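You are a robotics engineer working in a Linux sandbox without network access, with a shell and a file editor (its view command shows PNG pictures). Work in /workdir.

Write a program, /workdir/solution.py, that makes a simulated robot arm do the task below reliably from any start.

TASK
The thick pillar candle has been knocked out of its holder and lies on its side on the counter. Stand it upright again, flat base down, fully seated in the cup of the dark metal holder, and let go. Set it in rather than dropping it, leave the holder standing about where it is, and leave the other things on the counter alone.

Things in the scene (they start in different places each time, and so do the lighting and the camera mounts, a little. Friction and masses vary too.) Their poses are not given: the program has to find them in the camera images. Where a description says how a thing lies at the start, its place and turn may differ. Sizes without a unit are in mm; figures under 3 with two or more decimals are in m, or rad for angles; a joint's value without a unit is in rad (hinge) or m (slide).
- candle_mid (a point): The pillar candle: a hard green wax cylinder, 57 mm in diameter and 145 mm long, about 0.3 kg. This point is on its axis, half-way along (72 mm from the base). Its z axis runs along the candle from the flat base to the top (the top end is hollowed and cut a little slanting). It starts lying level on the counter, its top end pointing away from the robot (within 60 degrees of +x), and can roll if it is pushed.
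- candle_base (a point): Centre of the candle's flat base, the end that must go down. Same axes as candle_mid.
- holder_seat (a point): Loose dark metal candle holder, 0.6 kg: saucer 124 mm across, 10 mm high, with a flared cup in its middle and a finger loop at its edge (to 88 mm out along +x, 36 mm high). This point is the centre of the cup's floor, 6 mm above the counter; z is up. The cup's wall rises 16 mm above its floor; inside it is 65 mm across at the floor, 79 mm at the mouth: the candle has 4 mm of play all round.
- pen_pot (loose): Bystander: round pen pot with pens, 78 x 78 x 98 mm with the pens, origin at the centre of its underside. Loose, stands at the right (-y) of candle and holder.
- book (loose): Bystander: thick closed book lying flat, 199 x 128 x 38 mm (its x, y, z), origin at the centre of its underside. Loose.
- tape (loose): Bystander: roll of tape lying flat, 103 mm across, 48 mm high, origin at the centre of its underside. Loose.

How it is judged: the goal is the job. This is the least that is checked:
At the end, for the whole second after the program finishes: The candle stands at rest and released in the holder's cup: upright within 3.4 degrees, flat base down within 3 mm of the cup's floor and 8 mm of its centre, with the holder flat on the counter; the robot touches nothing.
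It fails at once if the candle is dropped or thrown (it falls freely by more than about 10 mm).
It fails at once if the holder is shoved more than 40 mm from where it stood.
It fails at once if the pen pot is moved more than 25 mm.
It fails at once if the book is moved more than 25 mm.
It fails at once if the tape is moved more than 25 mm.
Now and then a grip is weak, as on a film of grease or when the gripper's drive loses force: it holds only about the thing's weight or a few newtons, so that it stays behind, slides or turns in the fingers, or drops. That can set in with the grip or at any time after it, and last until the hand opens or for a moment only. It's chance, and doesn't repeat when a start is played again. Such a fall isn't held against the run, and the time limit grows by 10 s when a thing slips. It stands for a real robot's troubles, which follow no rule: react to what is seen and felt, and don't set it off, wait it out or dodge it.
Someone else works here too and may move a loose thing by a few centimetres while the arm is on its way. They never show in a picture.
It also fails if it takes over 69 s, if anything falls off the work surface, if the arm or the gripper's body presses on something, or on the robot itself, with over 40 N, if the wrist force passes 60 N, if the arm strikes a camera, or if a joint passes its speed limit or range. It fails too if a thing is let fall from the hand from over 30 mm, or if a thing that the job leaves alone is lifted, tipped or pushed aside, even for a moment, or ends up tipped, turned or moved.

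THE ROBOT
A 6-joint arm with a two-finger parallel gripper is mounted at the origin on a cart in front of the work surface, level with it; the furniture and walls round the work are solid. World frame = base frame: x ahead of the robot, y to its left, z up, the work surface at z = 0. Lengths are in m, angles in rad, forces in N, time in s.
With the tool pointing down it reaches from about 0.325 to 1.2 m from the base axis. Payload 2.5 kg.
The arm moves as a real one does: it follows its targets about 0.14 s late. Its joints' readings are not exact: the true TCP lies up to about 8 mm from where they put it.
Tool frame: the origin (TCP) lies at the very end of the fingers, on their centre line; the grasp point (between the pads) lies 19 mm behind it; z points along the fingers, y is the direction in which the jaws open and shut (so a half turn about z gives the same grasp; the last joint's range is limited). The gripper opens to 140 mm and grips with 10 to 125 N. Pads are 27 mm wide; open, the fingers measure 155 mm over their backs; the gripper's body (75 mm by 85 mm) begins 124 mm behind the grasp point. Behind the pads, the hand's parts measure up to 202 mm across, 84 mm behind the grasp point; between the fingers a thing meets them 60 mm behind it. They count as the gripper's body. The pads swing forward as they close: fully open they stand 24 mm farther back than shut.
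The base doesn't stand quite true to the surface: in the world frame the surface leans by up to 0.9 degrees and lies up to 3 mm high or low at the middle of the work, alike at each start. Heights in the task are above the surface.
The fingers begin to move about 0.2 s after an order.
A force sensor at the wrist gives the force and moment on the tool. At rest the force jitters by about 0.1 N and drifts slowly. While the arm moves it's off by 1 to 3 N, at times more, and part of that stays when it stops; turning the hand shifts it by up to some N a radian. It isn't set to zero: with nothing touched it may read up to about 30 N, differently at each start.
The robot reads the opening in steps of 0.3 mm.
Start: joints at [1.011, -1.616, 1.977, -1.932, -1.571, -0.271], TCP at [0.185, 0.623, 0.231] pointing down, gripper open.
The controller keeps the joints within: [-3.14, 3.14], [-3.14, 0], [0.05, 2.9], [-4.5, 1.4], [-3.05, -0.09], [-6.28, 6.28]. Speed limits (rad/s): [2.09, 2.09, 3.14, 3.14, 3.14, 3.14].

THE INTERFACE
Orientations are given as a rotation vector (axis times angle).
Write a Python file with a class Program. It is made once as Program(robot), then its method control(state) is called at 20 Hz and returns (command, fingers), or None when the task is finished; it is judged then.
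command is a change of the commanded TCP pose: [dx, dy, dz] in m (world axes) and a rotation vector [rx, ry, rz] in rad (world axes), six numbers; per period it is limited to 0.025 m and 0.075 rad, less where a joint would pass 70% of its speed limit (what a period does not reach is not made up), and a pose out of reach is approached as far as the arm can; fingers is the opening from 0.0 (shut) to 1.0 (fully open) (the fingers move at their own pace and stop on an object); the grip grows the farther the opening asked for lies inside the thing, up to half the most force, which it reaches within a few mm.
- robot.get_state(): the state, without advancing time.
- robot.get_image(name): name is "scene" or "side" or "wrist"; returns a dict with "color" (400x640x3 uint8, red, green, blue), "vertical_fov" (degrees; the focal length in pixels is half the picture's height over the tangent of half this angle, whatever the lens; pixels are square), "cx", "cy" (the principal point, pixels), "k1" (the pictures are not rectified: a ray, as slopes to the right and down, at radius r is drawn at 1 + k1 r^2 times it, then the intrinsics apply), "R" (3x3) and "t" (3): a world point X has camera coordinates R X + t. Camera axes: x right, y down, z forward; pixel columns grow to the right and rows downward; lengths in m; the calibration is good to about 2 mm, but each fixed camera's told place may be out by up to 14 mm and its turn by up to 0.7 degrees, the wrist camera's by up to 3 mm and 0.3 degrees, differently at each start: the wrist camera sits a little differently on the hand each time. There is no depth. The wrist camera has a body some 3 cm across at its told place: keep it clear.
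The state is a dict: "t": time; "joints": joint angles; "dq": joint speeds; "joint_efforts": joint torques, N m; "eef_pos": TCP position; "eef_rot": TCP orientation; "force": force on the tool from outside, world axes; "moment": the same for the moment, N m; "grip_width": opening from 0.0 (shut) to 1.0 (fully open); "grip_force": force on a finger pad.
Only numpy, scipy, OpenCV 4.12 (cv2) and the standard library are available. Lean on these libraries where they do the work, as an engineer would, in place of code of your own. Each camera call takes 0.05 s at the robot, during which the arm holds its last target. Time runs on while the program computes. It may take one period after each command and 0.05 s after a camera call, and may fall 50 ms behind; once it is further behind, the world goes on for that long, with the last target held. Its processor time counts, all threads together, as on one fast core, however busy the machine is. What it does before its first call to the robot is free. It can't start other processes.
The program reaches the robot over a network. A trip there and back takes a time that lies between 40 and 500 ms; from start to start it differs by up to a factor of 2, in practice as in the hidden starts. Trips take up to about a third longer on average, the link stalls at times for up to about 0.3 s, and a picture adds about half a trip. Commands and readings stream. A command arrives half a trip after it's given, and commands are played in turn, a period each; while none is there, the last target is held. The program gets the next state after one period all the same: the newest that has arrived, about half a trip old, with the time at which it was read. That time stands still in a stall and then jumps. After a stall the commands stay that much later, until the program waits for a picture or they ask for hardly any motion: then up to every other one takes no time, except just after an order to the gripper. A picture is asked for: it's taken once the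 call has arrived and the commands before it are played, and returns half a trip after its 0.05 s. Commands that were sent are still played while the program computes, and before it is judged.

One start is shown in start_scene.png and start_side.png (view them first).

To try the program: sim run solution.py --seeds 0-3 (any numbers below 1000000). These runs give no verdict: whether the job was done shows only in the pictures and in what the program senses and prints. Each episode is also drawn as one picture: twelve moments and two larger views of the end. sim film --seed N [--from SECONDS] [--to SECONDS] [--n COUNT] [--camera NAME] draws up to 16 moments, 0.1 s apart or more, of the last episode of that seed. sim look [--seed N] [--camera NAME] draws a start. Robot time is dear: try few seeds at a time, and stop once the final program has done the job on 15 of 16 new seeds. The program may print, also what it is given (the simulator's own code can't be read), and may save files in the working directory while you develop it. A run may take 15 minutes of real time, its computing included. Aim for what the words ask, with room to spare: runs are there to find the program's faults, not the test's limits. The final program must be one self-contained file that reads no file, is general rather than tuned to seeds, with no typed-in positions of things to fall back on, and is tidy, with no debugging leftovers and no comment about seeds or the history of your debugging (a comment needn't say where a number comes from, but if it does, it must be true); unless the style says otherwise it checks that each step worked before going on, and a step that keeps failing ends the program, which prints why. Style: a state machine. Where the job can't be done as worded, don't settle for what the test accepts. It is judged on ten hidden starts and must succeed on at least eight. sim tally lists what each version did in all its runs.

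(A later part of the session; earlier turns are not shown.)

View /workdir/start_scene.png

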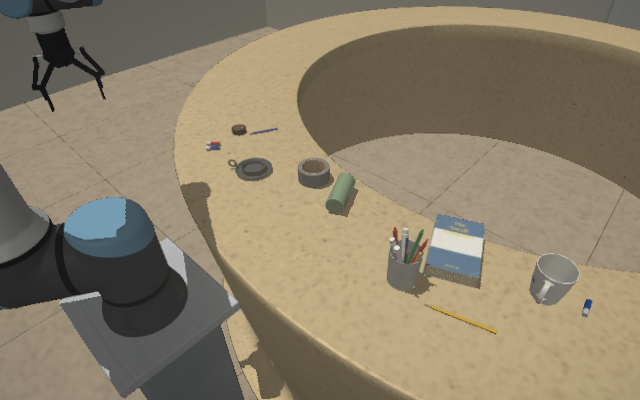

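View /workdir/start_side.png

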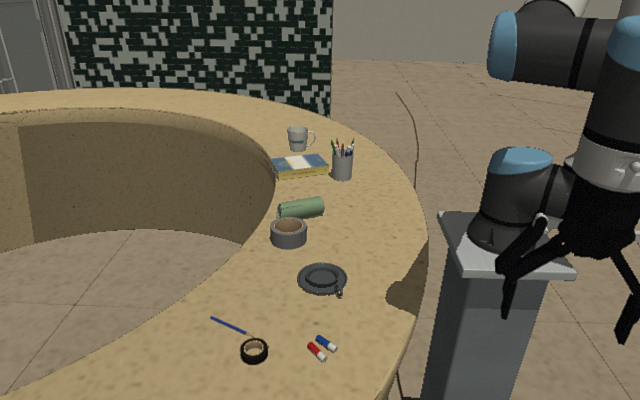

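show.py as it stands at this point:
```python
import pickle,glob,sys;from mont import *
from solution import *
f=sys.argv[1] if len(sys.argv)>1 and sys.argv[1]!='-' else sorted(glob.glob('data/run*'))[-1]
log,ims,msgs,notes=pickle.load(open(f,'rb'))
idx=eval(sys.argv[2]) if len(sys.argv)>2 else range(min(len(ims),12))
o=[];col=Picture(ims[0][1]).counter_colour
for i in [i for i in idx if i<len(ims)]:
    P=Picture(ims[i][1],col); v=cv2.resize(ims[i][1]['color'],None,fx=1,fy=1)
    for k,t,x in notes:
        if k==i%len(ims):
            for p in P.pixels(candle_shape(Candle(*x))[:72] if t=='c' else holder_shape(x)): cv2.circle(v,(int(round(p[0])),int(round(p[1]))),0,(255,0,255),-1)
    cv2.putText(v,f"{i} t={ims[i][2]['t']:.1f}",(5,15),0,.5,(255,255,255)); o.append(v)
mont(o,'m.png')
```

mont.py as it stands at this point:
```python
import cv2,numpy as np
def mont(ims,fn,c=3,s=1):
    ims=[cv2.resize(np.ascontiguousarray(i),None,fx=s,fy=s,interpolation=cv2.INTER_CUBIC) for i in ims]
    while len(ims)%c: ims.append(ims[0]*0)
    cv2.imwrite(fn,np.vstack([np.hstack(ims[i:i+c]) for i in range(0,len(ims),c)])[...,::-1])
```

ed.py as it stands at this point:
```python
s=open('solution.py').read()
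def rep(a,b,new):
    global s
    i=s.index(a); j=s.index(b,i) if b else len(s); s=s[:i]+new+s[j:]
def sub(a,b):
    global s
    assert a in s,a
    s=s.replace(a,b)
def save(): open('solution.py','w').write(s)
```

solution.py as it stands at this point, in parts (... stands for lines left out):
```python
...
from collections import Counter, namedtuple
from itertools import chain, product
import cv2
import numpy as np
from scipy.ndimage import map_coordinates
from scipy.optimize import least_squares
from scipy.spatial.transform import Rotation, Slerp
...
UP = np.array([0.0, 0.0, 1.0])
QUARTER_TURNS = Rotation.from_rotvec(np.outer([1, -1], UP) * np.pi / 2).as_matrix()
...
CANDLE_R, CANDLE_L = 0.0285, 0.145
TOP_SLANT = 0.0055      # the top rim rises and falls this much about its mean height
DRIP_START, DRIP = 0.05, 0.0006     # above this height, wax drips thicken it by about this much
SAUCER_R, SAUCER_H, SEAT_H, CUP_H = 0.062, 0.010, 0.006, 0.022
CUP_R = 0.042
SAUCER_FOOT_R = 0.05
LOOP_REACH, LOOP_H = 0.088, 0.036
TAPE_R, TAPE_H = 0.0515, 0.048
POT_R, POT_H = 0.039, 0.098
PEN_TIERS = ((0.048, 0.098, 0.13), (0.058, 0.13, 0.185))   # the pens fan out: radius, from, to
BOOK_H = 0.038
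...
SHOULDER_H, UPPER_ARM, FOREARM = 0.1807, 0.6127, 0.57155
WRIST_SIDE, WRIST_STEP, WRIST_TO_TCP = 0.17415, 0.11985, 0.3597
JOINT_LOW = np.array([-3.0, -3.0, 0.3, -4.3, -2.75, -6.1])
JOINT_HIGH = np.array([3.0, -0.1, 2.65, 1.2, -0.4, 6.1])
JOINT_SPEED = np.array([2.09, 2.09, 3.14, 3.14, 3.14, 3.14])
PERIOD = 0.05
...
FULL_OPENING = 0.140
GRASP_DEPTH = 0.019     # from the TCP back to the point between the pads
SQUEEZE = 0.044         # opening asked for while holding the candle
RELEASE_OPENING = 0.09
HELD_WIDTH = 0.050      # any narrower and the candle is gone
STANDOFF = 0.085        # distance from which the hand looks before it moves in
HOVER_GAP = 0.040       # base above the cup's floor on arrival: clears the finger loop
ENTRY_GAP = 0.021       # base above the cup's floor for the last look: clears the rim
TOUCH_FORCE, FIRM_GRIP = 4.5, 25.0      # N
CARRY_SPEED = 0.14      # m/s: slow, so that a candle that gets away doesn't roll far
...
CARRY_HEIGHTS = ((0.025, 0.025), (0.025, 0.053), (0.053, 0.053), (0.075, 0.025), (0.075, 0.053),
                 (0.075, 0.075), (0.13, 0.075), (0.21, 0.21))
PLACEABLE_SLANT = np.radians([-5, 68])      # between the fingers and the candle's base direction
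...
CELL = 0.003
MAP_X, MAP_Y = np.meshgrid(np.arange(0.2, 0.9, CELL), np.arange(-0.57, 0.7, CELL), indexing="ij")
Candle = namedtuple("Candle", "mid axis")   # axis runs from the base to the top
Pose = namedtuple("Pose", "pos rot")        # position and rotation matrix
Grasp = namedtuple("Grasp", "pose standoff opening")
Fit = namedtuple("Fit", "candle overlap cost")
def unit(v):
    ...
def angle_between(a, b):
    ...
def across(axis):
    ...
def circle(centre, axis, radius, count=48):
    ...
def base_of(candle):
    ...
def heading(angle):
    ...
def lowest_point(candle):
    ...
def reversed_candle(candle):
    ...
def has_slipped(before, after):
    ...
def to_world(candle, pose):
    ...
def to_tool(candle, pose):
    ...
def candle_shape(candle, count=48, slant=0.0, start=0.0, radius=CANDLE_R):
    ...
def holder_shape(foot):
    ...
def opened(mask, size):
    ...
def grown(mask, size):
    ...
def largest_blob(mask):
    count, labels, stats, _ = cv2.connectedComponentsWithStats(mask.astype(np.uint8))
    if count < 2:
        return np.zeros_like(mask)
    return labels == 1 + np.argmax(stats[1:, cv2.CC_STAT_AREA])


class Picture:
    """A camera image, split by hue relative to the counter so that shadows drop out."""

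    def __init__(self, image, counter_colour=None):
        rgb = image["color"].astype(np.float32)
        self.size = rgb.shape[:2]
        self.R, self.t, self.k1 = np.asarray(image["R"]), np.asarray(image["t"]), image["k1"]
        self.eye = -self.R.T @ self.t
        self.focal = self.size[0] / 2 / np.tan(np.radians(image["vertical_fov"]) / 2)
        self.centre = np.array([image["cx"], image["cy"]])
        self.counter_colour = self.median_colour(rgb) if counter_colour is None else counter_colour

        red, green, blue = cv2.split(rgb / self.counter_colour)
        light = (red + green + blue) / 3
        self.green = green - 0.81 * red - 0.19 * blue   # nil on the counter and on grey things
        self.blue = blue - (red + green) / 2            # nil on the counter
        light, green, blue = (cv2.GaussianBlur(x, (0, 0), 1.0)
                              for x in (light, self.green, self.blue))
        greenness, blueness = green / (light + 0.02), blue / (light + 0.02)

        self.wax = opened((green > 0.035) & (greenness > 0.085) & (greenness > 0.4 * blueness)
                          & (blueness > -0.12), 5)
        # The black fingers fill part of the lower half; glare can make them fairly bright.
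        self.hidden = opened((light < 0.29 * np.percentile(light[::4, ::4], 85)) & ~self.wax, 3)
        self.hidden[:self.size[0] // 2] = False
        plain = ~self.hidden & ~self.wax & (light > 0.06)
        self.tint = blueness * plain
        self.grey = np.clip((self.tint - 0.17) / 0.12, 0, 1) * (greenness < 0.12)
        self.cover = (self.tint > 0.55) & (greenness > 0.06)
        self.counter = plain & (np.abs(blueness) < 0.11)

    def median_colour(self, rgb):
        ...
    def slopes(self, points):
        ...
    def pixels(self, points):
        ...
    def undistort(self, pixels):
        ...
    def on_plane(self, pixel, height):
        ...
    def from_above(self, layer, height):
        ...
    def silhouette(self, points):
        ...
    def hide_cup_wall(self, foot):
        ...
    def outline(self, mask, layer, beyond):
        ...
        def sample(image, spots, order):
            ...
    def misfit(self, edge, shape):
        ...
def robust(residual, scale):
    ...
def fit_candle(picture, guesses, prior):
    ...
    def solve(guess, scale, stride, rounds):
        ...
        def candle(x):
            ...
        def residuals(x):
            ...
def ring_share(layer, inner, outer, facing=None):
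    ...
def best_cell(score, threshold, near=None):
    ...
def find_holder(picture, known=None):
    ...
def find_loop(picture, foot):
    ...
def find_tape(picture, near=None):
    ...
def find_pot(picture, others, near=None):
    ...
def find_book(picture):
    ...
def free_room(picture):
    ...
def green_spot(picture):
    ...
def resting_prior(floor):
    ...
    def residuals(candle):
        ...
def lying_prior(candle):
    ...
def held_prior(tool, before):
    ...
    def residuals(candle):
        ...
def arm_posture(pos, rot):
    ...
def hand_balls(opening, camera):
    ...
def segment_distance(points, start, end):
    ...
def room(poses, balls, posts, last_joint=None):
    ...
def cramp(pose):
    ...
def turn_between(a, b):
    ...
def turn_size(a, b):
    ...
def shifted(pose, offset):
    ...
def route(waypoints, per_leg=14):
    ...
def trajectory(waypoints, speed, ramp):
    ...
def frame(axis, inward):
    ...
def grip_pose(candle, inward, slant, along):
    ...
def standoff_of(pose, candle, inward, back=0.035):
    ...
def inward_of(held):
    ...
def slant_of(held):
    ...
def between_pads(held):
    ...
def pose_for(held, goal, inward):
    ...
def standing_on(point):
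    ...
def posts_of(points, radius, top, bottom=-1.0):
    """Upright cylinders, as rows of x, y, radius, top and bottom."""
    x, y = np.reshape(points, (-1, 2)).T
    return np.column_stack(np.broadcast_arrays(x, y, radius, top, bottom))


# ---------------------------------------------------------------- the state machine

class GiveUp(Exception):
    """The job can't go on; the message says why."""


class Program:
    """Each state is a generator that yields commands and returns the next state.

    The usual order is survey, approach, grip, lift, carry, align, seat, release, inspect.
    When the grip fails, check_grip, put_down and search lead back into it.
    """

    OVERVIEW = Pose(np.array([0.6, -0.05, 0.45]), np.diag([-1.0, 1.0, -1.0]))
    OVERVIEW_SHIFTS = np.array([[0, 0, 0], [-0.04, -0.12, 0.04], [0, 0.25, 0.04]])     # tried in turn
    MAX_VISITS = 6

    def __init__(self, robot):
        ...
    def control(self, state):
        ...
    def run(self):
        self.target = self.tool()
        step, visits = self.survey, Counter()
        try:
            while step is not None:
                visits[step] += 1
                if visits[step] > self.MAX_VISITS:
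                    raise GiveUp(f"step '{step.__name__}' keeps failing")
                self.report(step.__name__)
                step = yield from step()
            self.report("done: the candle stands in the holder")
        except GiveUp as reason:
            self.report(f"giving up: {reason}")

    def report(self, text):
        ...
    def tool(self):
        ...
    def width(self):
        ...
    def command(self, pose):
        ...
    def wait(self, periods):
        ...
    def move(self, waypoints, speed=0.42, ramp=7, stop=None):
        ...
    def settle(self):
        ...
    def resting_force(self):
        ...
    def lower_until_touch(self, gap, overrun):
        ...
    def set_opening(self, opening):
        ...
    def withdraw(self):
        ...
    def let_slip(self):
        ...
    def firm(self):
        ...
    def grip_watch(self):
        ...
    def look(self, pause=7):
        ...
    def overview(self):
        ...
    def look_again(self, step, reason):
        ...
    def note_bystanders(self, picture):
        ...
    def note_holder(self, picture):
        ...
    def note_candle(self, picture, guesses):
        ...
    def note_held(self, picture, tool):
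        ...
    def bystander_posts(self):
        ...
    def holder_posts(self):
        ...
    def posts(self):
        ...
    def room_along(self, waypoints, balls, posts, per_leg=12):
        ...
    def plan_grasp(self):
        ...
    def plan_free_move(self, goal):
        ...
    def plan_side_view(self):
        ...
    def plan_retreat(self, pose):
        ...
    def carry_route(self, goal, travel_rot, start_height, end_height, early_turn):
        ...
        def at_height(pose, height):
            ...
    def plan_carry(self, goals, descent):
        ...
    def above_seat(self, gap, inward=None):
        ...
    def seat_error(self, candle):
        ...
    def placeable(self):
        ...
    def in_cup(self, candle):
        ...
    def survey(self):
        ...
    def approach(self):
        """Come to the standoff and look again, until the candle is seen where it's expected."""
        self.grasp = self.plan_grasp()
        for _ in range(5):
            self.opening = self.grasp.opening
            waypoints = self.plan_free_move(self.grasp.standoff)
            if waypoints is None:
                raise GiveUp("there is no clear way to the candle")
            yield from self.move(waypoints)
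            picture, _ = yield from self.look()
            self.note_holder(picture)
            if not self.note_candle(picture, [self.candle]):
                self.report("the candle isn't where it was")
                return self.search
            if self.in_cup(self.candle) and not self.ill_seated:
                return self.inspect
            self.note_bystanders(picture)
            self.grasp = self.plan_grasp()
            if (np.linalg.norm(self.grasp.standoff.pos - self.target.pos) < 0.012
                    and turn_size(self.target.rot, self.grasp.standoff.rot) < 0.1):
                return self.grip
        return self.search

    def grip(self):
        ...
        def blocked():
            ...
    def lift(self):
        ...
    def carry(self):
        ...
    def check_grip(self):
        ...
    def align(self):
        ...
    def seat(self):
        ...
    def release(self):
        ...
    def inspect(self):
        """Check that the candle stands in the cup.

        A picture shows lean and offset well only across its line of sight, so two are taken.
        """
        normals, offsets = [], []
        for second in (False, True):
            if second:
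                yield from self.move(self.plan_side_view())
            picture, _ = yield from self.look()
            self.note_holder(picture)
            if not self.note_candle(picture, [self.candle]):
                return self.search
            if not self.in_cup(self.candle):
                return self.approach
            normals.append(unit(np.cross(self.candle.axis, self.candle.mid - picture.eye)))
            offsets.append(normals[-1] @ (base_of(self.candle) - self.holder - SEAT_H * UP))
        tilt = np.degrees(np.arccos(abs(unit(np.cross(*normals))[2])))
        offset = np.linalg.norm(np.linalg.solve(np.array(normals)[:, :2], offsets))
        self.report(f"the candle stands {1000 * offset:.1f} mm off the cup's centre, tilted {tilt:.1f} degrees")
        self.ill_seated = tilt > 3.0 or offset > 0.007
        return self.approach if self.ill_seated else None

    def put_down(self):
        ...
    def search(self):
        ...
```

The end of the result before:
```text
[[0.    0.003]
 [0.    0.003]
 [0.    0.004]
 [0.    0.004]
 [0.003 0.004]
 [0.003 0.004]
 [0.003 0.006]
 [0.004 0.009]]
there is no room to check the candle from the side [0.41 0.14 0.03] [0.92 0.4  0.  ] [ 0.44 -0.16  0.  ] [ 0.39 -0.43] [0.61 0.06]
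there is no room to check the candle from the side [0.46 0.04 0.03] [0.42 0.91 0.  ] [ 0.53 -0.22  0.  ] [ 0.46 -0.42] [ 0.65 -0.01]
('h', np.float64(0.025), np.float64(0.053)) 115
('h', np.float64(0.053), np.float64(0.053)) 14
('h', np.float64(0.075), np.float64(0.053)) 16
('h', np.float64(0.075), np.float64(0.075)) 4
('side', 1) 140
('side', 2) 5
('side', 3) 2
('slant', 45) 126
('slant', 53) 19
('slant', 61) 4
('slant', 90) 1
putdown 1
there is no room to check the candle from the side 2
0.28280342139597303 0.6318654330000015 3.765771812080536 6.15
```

```bash
cd /workdir; sim run solution.py --seeds 2000-2007 > f1.txt; grep -v -E "\] (survey|approach|grip|lift|carry|align|seat|release|inspect)$|printed|drawn" f1.txt
```

```text
seed 2000: stopped at 69.00 s: out of time (69.0 s, 3.21 s of it while the program computed)
  peaks (forces smoothed over 0.04 s; joint_speed as a share of its limit): {'wrist_N': 10.42, 'joint_speed': 0.55}; upsets: ['candle was moved 18 mm at 4.2 s']
    [ 22.6 s] support felt 0.6 mm above the height expected
    [ 27.0 s] search
    [ 35.5 s] search
    [ 43.9 s] search
    [ 52.4 s] search
    [ 60.8 s] search
seed 2001: ran (27.17 s, 0.82 s of it while the program computed)
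  peaks (forces smoothed over 0.04 s; joint_speed as a share of its limit): {'wrist_N': 22.51, 'joint_speed': 0.55}
    [ 21.5 s] support felt 0.4 mm above the height expected
    [ 25.7 s] the candle stands 1.0 mm off the cup's centre, tilted 0.9 degrees
    [ 25.7 s] done: the candle stands in the holder
seed 2002: ran (23.08 s, 0.73 s of it while the program computed)
  peaks (forces smoothed over 0.04 s; joint_speed as a share of its limit): {'wrist_N': 11.6, 'joint_speed': 0.54}
    [ 17.6 s] support felt -0.8 mm above the height expected
    [ 21.7 s] the candle stands 2.1 mm off the cup's centre, tilted 1.2 degrees
    [ 21.7 s] done: the candle stands in the holder
seed 2003: ran (27.26 s, 0.88 s of it while the program computed)
  peaks (forces smoothed over 0.04 s; joint_speed as a share of its limit): {'wrist_N': 14.99, 'joint_speed': 0.54}
    [ 21.4 s] support felt -0.3 mm above the height expected
    [ 25.8 s] the candle stands 3.0 mm off the cup's centre, tilted 0.9 degrees
    [ 25.8 s] done: the candle stands in the holder
seed 2004: ran (29.9 s, 1.45 s of it while the program computed)
  peaks (forces smoothed over 0.04 s; joint_speed as a share of its limit): {'wrist_N': 15.29, 'joint_speed': 0.54}; upsets: ['candle was moved 35 mm at 4.1 s']
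    [  5.1 s] the candle isn't where it was
    [  5.1 s] search
    [ 24.1 s] support felt 0.3 mm above the height expected
    [ 28.4 s] the candle stands 1.5 mm off the cup's centre, tilted 1.3 degrees
    [ 28.4 s] done: the candle stands in the holder
seed 2005: ran (24.9 s, 1.11 s of it while the program computed)
  peaks (forces smoothed over 0.04 s; joint_speed as a share of its limit): {'wrist_N': 19.88, 'joint_speed': 0.54}; upsets: ['candle was moved 27 mm at 4.3 s']
    [ 19.5 s] support felt -0.7 mm above the height expected
    [ 23.5 s] the candle stands 3.8 mm off the cup's centre, tilted 1.1 degrees
    [ 23.5 s] done: the candle stands in the holder
seed 2006: ran (26.66 s, 1.04 s of it while the program computed)
  peaks (forces smoothed over 0.04 s; joint_speed as a share of its limit): {'wrist_N': 12.69, 'joint_speed': 0.54}; upsets: ['candle was moved 24 mm at 4.4 s']
    [ 20.9 s] support felt -1.3 mm above the height expected
    [ 25.2 s] the candle stands 2.5 mm off the cup's centre, tilted 1.1 degrees
    [ 25.2 s] done: the candle stands in the holder
seed 2007: ran (26.61 s, 0.92 s of it while the program computed)
  peaks (forces smoothed over 0.04 s; joint_speed as a share of its limit): {'wrist_N': 21.4, 'joint_speed': 0.54}; upsets: ['candle was moved 34 mm at 4.2 s']
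    [ 20.9 s] support felt 0.0 mm above the height expected
    [ 25.1 s] the candle stands 2.1 mm off the cup's centre, tilted 1.0 degrees
    [ 25.1 s] done: the candle stands in the holder
8 run
```

```bash
cd /workdir; cat > i.py <<'E'
Dev=Program
class Program(Dev):
    def search(s):
        raise GiveUp('debug stop')
        yield
E
python3 mkdev.py 1 i.py; sim run dev.py --seeds 2000,2004 | tee o1 | grep -v "holder \["; a=$(grep -o "data/.*pkl" o1|head -1); b=$(grep -o "data/.*pkl" o1|tail -1); python3 show.py $a "[-3,-2,-1]"; cp m.png ma.png; python3 show.py $b "[0,1,1]"; python3 -c "
import cv2,numpy as np;cv2.imwrite('m.png',np.vstack([cv2.imread('ma.png'),cv2.imread('m.png')]))"
```

View /workdir/m.png

```text
seed 2000: ran (28.59 s, 0.95 s of it while the program computed)
  peaks (forces smoothed over 0.04 s; joint_speed as a share of its limit): {'wrist_N': 10.31, 'joint_speed': 0.54}; upsets: ['candle was moved 18 mm at 4.3 s']
  printed:
    data/run_1799220913676292.pkl
    [  0.0 s] survey
       candle True ([578.5, -269.2, 25.4], [0.932, -0.362, 0.0], inf)
    [  3.1 s] approach
       candle True ([590.4, -263.1, 25.9], [0.934, -0.357, 0.001], 93.2)
       candle True ([590.0, -263.0, 25.7], [0.934, -0.357, 0.001], 93.2)
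    [  6.5 s] grip
       candle True ([591.9, -264.5, 28.9], [0.935, -0.354, 0.002], 93.2)
    [  9.2 s] lift
       held True [52.9 -0.9 33.2] 44.1 0.003 world base [ 523.5 -238.6   47.4]
    [ 10.3 s] carry
    [ 16.1 s] align
       held True [53.2 -0.7 33. ] 44.3 -0.001 world base [571.  271.9  44.4]
       held True [53.4 -0.6 31.5] 45.0 -0.004 world base [575.  272.8  32. ]
    [ 18.1 s] seat
    [ 22.7 s] support felt 0.7 mm above the height expected
    [ 22.7 s] release
    [ 24.3 s] inspect
       candle True ([575.2, 272.0, 83.1], [-0.014, -0.009, 1.0], inf)
       candle False False
    [ 27.1 s] search
    [ 27.1 s] giving up: debug stop
seed 2004: ran (6.47 s, 0.23 s of it while the program computed)
  peaks (forces smoothed over 0.04 s; joint_speed as a share of its limit): {'wrist_N': 2.38, 'joint_speed': 0.54}; upsets: ['candle was moved 35 mm at 4.1 s']
  printed:
    data/run_1799220914015676.pkl
    [  0.0 s] survey
       candle True ([509.3, -100.0, 26.4], [0.948, 0.318, 0.0], inf)
    [  3.0 s] approach
       candle False False
    [  5.0 s] the candle isn't where it was
    [  5.0 s] search
    [  5.0 s] giving up: debug stop
seed 2000 drawn, picture: /workdir/pics/film_44_2000.png
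seed 2004 drawn, picture: /workdir/pics/film_44_2004.png
2 run
```

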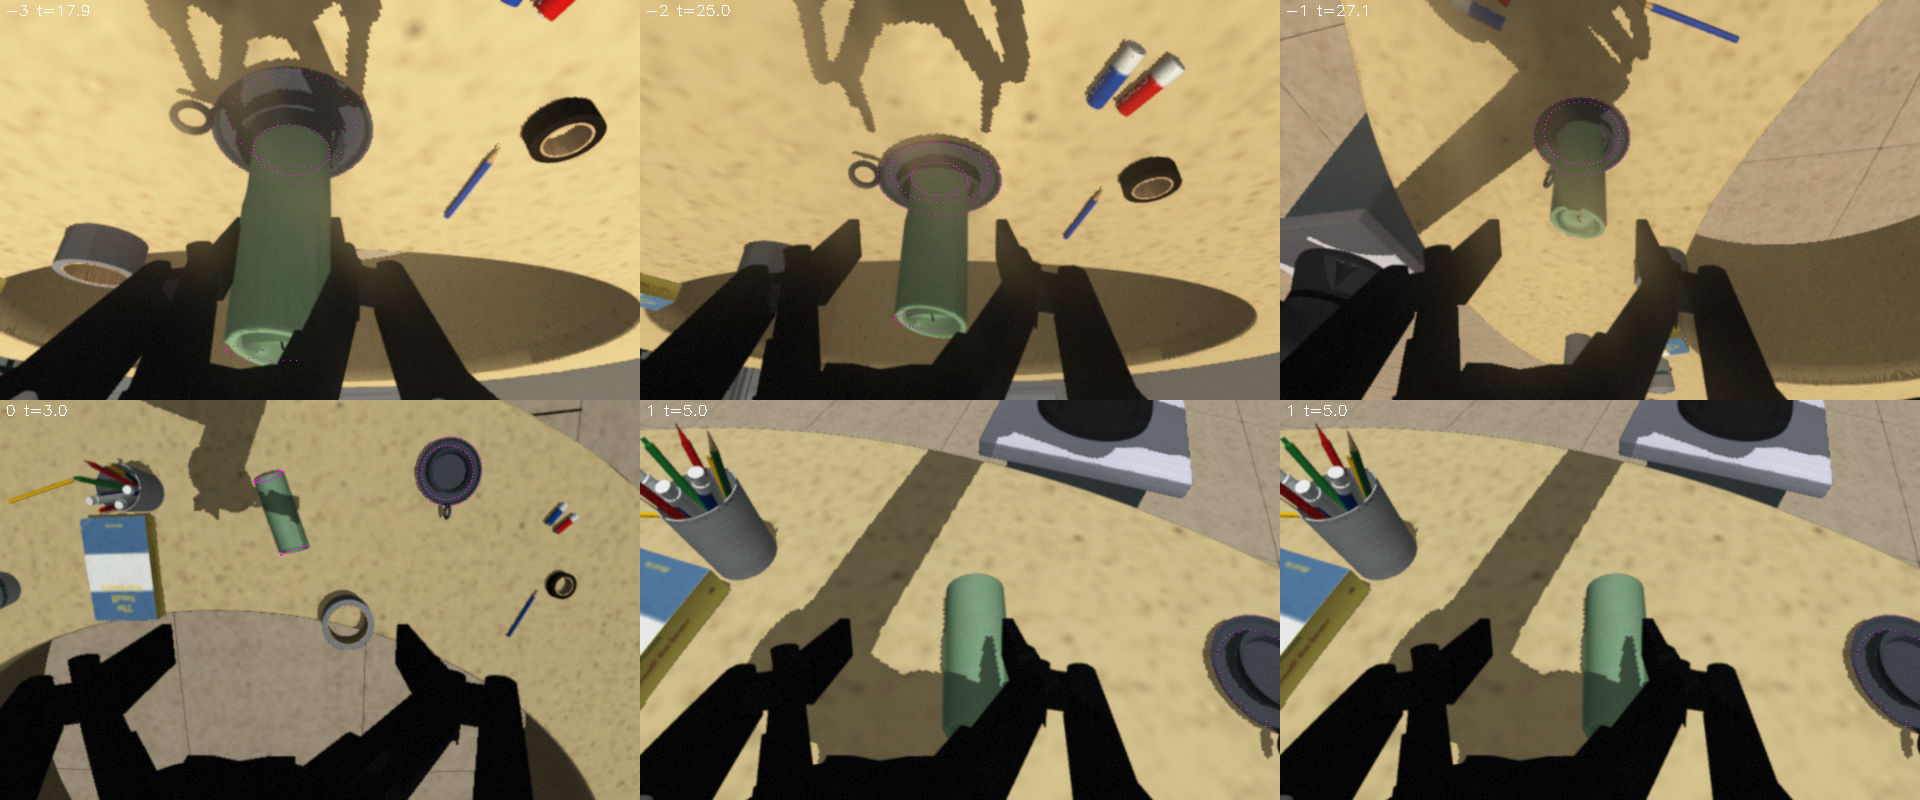

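```bash
cd /workdir; export OMP_NUM_THREADS=1; cat > t9.py <<'E'
import pickle,sys;from mont import *
from solution import *
ims=pickle.load(open('data/run_1799220913676292.pkl','rb'))[1];col=Picture(ims[0][1]).counter_colour
c=lambda x:cv2.applyColorMap(np.clip(x*255,0,255).astype(np.uint8),cv2.COLORMAP_TURBO)[50:350,150:450,::-1]
o=[]
for i in (-1,-2,-4):
    P=Picture(ims[i][1],col); rgb=ims[i][1]['color']/col; L=cv2.GaussianBlur(rgb.mean(2),(0,0),1); g=cv2.GaussianBlur(P.green,(0,0),1)
    o+=[ims[i][1]['color'][50:350,150:450],c(g/.15),c(g/(L+.02)/.15),c(P.wax*.9+P.hidden*.3),c(P.counter*.9+(P.tint>.14)*.3)]
    print(g[190,280:325:4].round(3),L[190,280:325:4].round(2),g[100,100].round(3))
mont(o,'m.png',5,1.25)
E
python3 t9.py
```

View /workdir/m.png

```text
[0.055 0.053 0.061 0.057 0.062 0.06  0.057 0.059 0.058 0.056 0.055 0.04 ] [0.62 0.64 0.64 0.64 0.63 0.63 0.64 0.65 0.64 0.63 0.61 0.69] 0.019
[0.064 0.064 0.064 0.064 0.066 0.067 0.072 0.064 0.07  0.065 0.071 0.06 ] [0.57 0.6  0.58 0.59 0.59 0.59 0.59 0.59 0.6  0.6  0.58 0.57] 0.007
[0.108 0.094 0.088 0.102 0.095 0.088 0.095 0.094 0.091 0.09  0.082 0.072] [0.62 0.63 0.64 0.64 0.64 0.65 0.65 0.66 0.64 0.65 0.65 0.62] 0.05
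```

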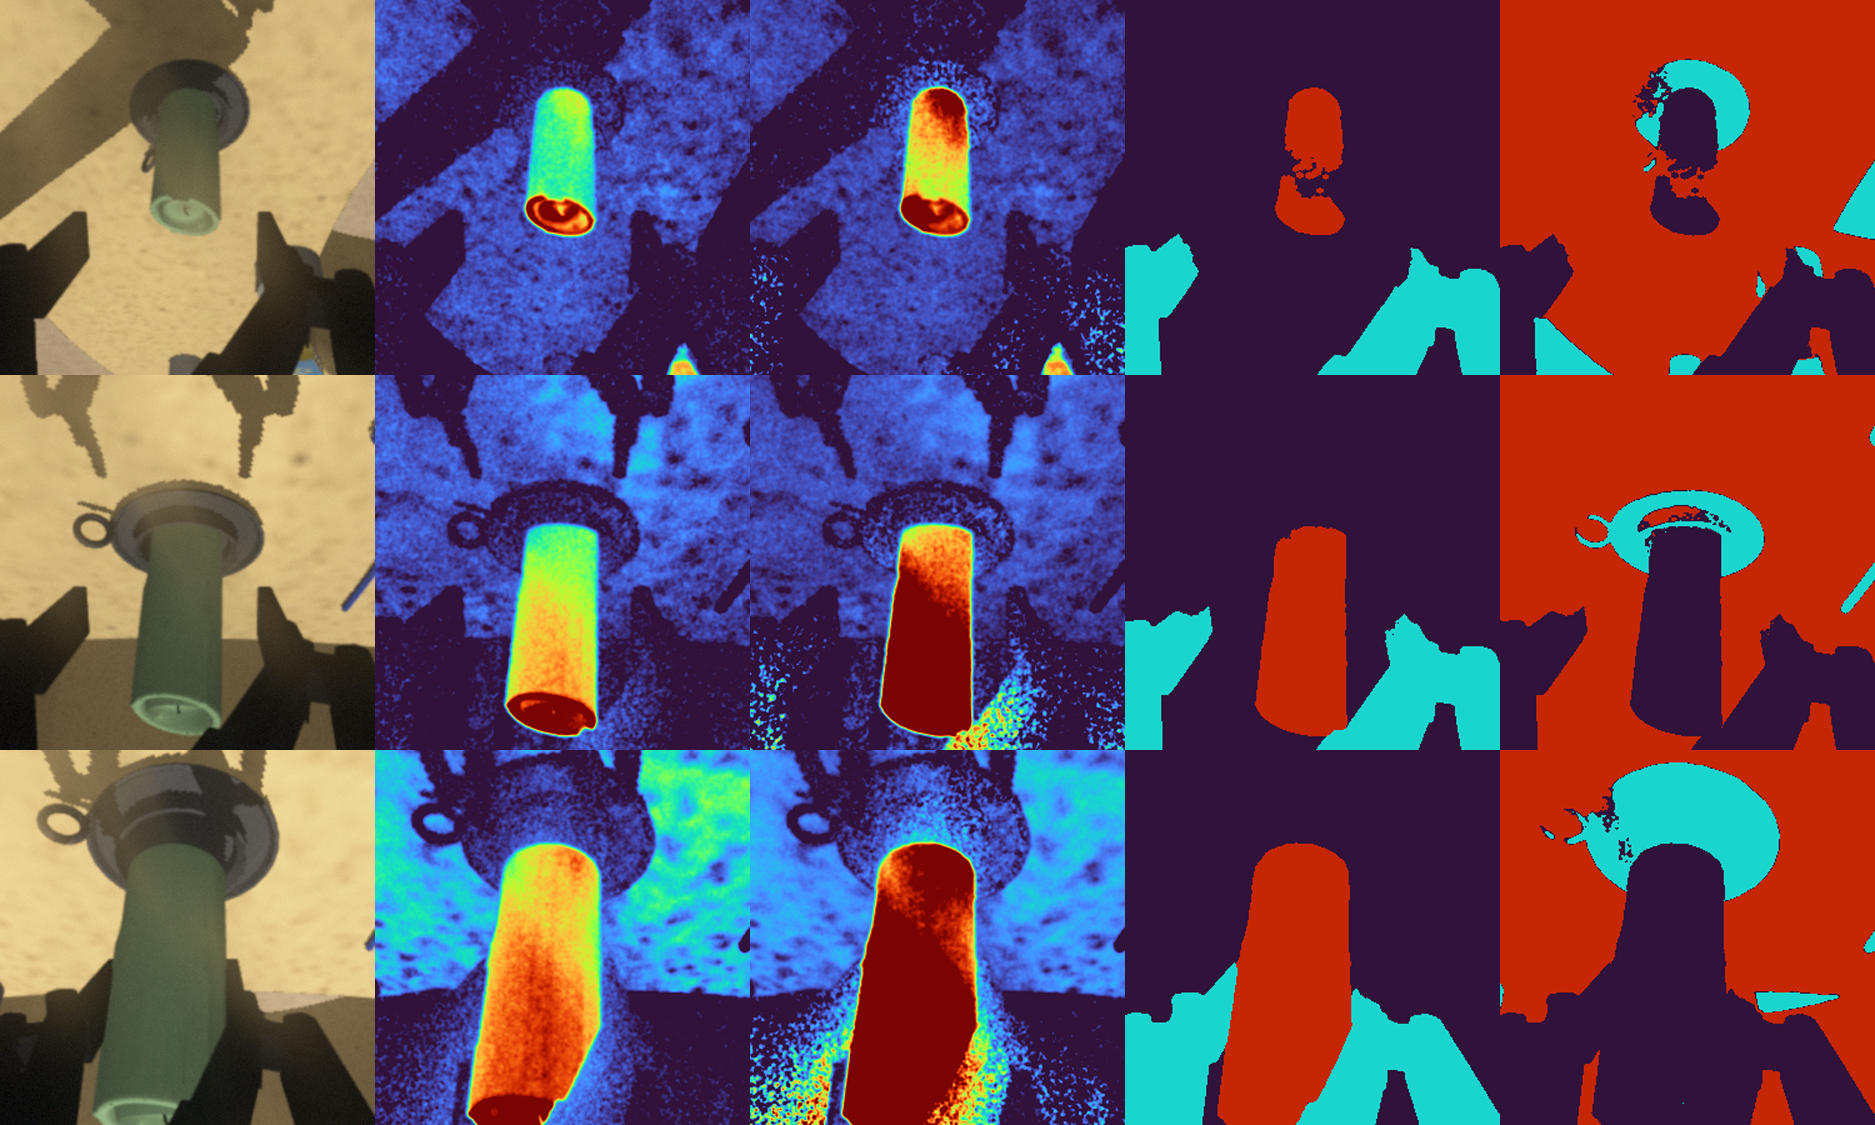

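```bash
cd /workdir; export OMP_NUM_THREADS=1; cp solution.py old.py; python3 - <<'E'
from ed import *
rep("        self.green = green - 0.81","        # The black fingers",'''        green, blue = green - 0.81 * red - 0.19 * blue, blue - (red + green) / 2
        sandy = (np.abs(green) < 0.07 * light) & (np.abs(blue) < 0.13 * light)
        self.green = green - highlight_cast(green, light, sandy)    # nil on the counter and on grey things
        self.blue = blue - highlight_cast(blue, light, sandy)       # nil on the counter
        light, green, blue = (cv2.GaussianBlur(x, (0, 0), 1.0) for x in (light, self.green, self.blue))
        greenness, blueness = green / (light + 0.02), blue / (light + 0.02)

        self.wax = opened((green > 0.035) & (greenness > 0.06)
                          & (blue < 2.5 * green) & (blue > -0.7 * green), 5)
''')
sub('''class Picture:''','''def highlight_cast(layer, light, counter):
    """The tint that the counter takes on where it nears white, as a function of brightness."""
    levels, casts = [0.8], [0.0]
    for level in np.arange(0.95, 1.8, 0.1):
        chosen = counter[::4, ::4] & (np.abs(light[::4, ::4] - level) < 0.05)
        if chosen.sum() > 100:
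            levels.append(level)
            casts.append(np.median(layer[::4, ::4][chosen]))
    return np.interp(light, levels, casts).astype(np.float32)


class Picture:''')
sub('''            if not self.note_candle(picture, [self.candle]):
                self.report("the candle isn't where''','''            aside = 0.025 * self.target.rot[:, 1]
            guesses = [Candle(self.candle.mid + k * aside, self.candle.axis) for k in (0, -1, 1)]
            if not self.note_candle(picture, guesses):
                self.report("the candle isn't where''')
sub("if visits[step] > self.MAX_VISITS:","if visits[step] > (self.MAX_INSPECTIONS if step == self.inspect else self.MAX_VISITS):")
sub("    MAX_VISITS = 6\n","    MAX_VISITS, MAX_INSPECTIONS = 6, 3\n")
sub('''            if not self.note_candle(picture, [self.candle]):
                return self.search
            if not self.in_cup''','''            if not self.note_candle(picture, [self.candle]):
                self.report("the candle can't be made out")
                return self.inspect if second else self.search
            if not self.in_cup''')
save()
E
cat > reg.py <<'E'
import pickle,glob,sys
import numpy as np, old, solution as new
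from multiprocessing import Pool
def job(f):
    log,ims,msgs,notes=pickle.load(open(f,'rb')); out=[]
    cols=[M.Picture(ims[0][1]).counter_colour for M in (old,new)]
    for i in range(len(ims)):
        g=[x for k,t,x in notes if k==i and t=='c']; h=[x for k,t,x in notes if k<=i and t=='h']
        if not g: g=[x for k,t,x in notes if k<i and t=='c'][-1:]; tag='miss'
        else: tag=''
        if not g or not h: continue
        r=[]
        for M,col in zip((old,new),cols):
            P=M.Picture(ims[i][1],col); c=M.Candle(*g[0]); H=M.find_holder(P,h[-1])
            if np.linalg.norm(M.base_of(c)-h[-1])<.016: P.hide_cup_wall(h[-1])
            F=M.fit_candle(P,[c],lambda k:np.r_[M.robust(k.axis-c.axis,.01),M.robust(k.mid[2:]-c.mid[2:],.003)])
            r.append((F,H))
        (a,ha),(b,hb)=r
        out.append((f[-10:],i,tag,a.overlap if a else 0,b.overlap if b else 0,np.linalg.norm(a.candle.mid-b.candle.mid)*1e3 if a and b else -1,ha is not None,hb is not None,np.linalg.norm(ha-hb)*1e3 if ha is not None and hb is not None else -1))
    p=new.Program(None);P=new.Picture(ims[0][1]); assert p.note_holder(P); p.book=new.find_book(P); p.note_bystanders(P); assert p.pot is not None and p.tape is not None and len(p.book)>30
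    return out
R=sum(Pool(4).map(job,sorted(glob.glob('data/run*'))[3:]),[])
print(len(R),np.mean([r[3] for r in R]),np.mean([r[4] for r in R]),np.median([r[5] for r in R]))
for r in R:
    if r[4]<.88 or r[5]>1.5 or r[6]!=r[7] or r[8]>1: print([round(float(x),2) if not isinstance(x,str) else x for x in r])
E
python3 reg.py; python3 t9.py
```

View /workdir/m.png

```text
[0.055 0.053 0.061 0.057 0.062 0.06  0.057 0.059 0.058 0.056 0.055 0.04 ] [0.62 0.64 0.64 0.64 0.63 0.63 0.64 0.65 0.64 0.63 0.61 0.69] 0.006
[0.064 0.064 0.064 0.064 0.066 0.067 0.072 0.064 0.07  0.065 0.071 0.06 ] [0.57 0.6  0.58 0.59 0.59 0.59 0.59 0.59 0.6  0.6  0.58 0.57] -0.004
[0.108 0.094 0.088 0.102 0.095 0.088 0.095 0.094 0.091 0.09  0.082 0.072] [0.62 0.63 0.64 0.64 0.64 0.65 0.65 0.66 0.64 0.65 0.65 0.62] 0.0
multiprocessing.pool.RemoteTraceback: 
"""
Traceback (most recent call last):
  File "/workdir/reg.py", line 20, in job
    p=new.Program(None);P=new.Picture(ims[0][1]); assert p.note_holder(P); p.book=new.find_book(P); p.note_bystanders(P); assert p.pot is not None and p.tape is not None and len(p.book)>30
                                                                                                                                 ^^^^^^^^^^^^^^^^^^^^^^^^^^^^^^^^^^^^^^^^^^^^^^^^^^^^^^^^^^^
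AssertionError
"""

The above exception was the direct cause of the following exception:

Traceback (most recent call last):
  File "/workdir/reg.py", line 22, in <module>
    R=sum(Pool(4).map(job,sorted(glob.glob('data/run*'))[3:]),[])
          ~~~~~~~~~~~^^^^^^^^^^^^^^^^^^^^^^^^^^^^^^^^^^^^^^^^
AssertionError
```

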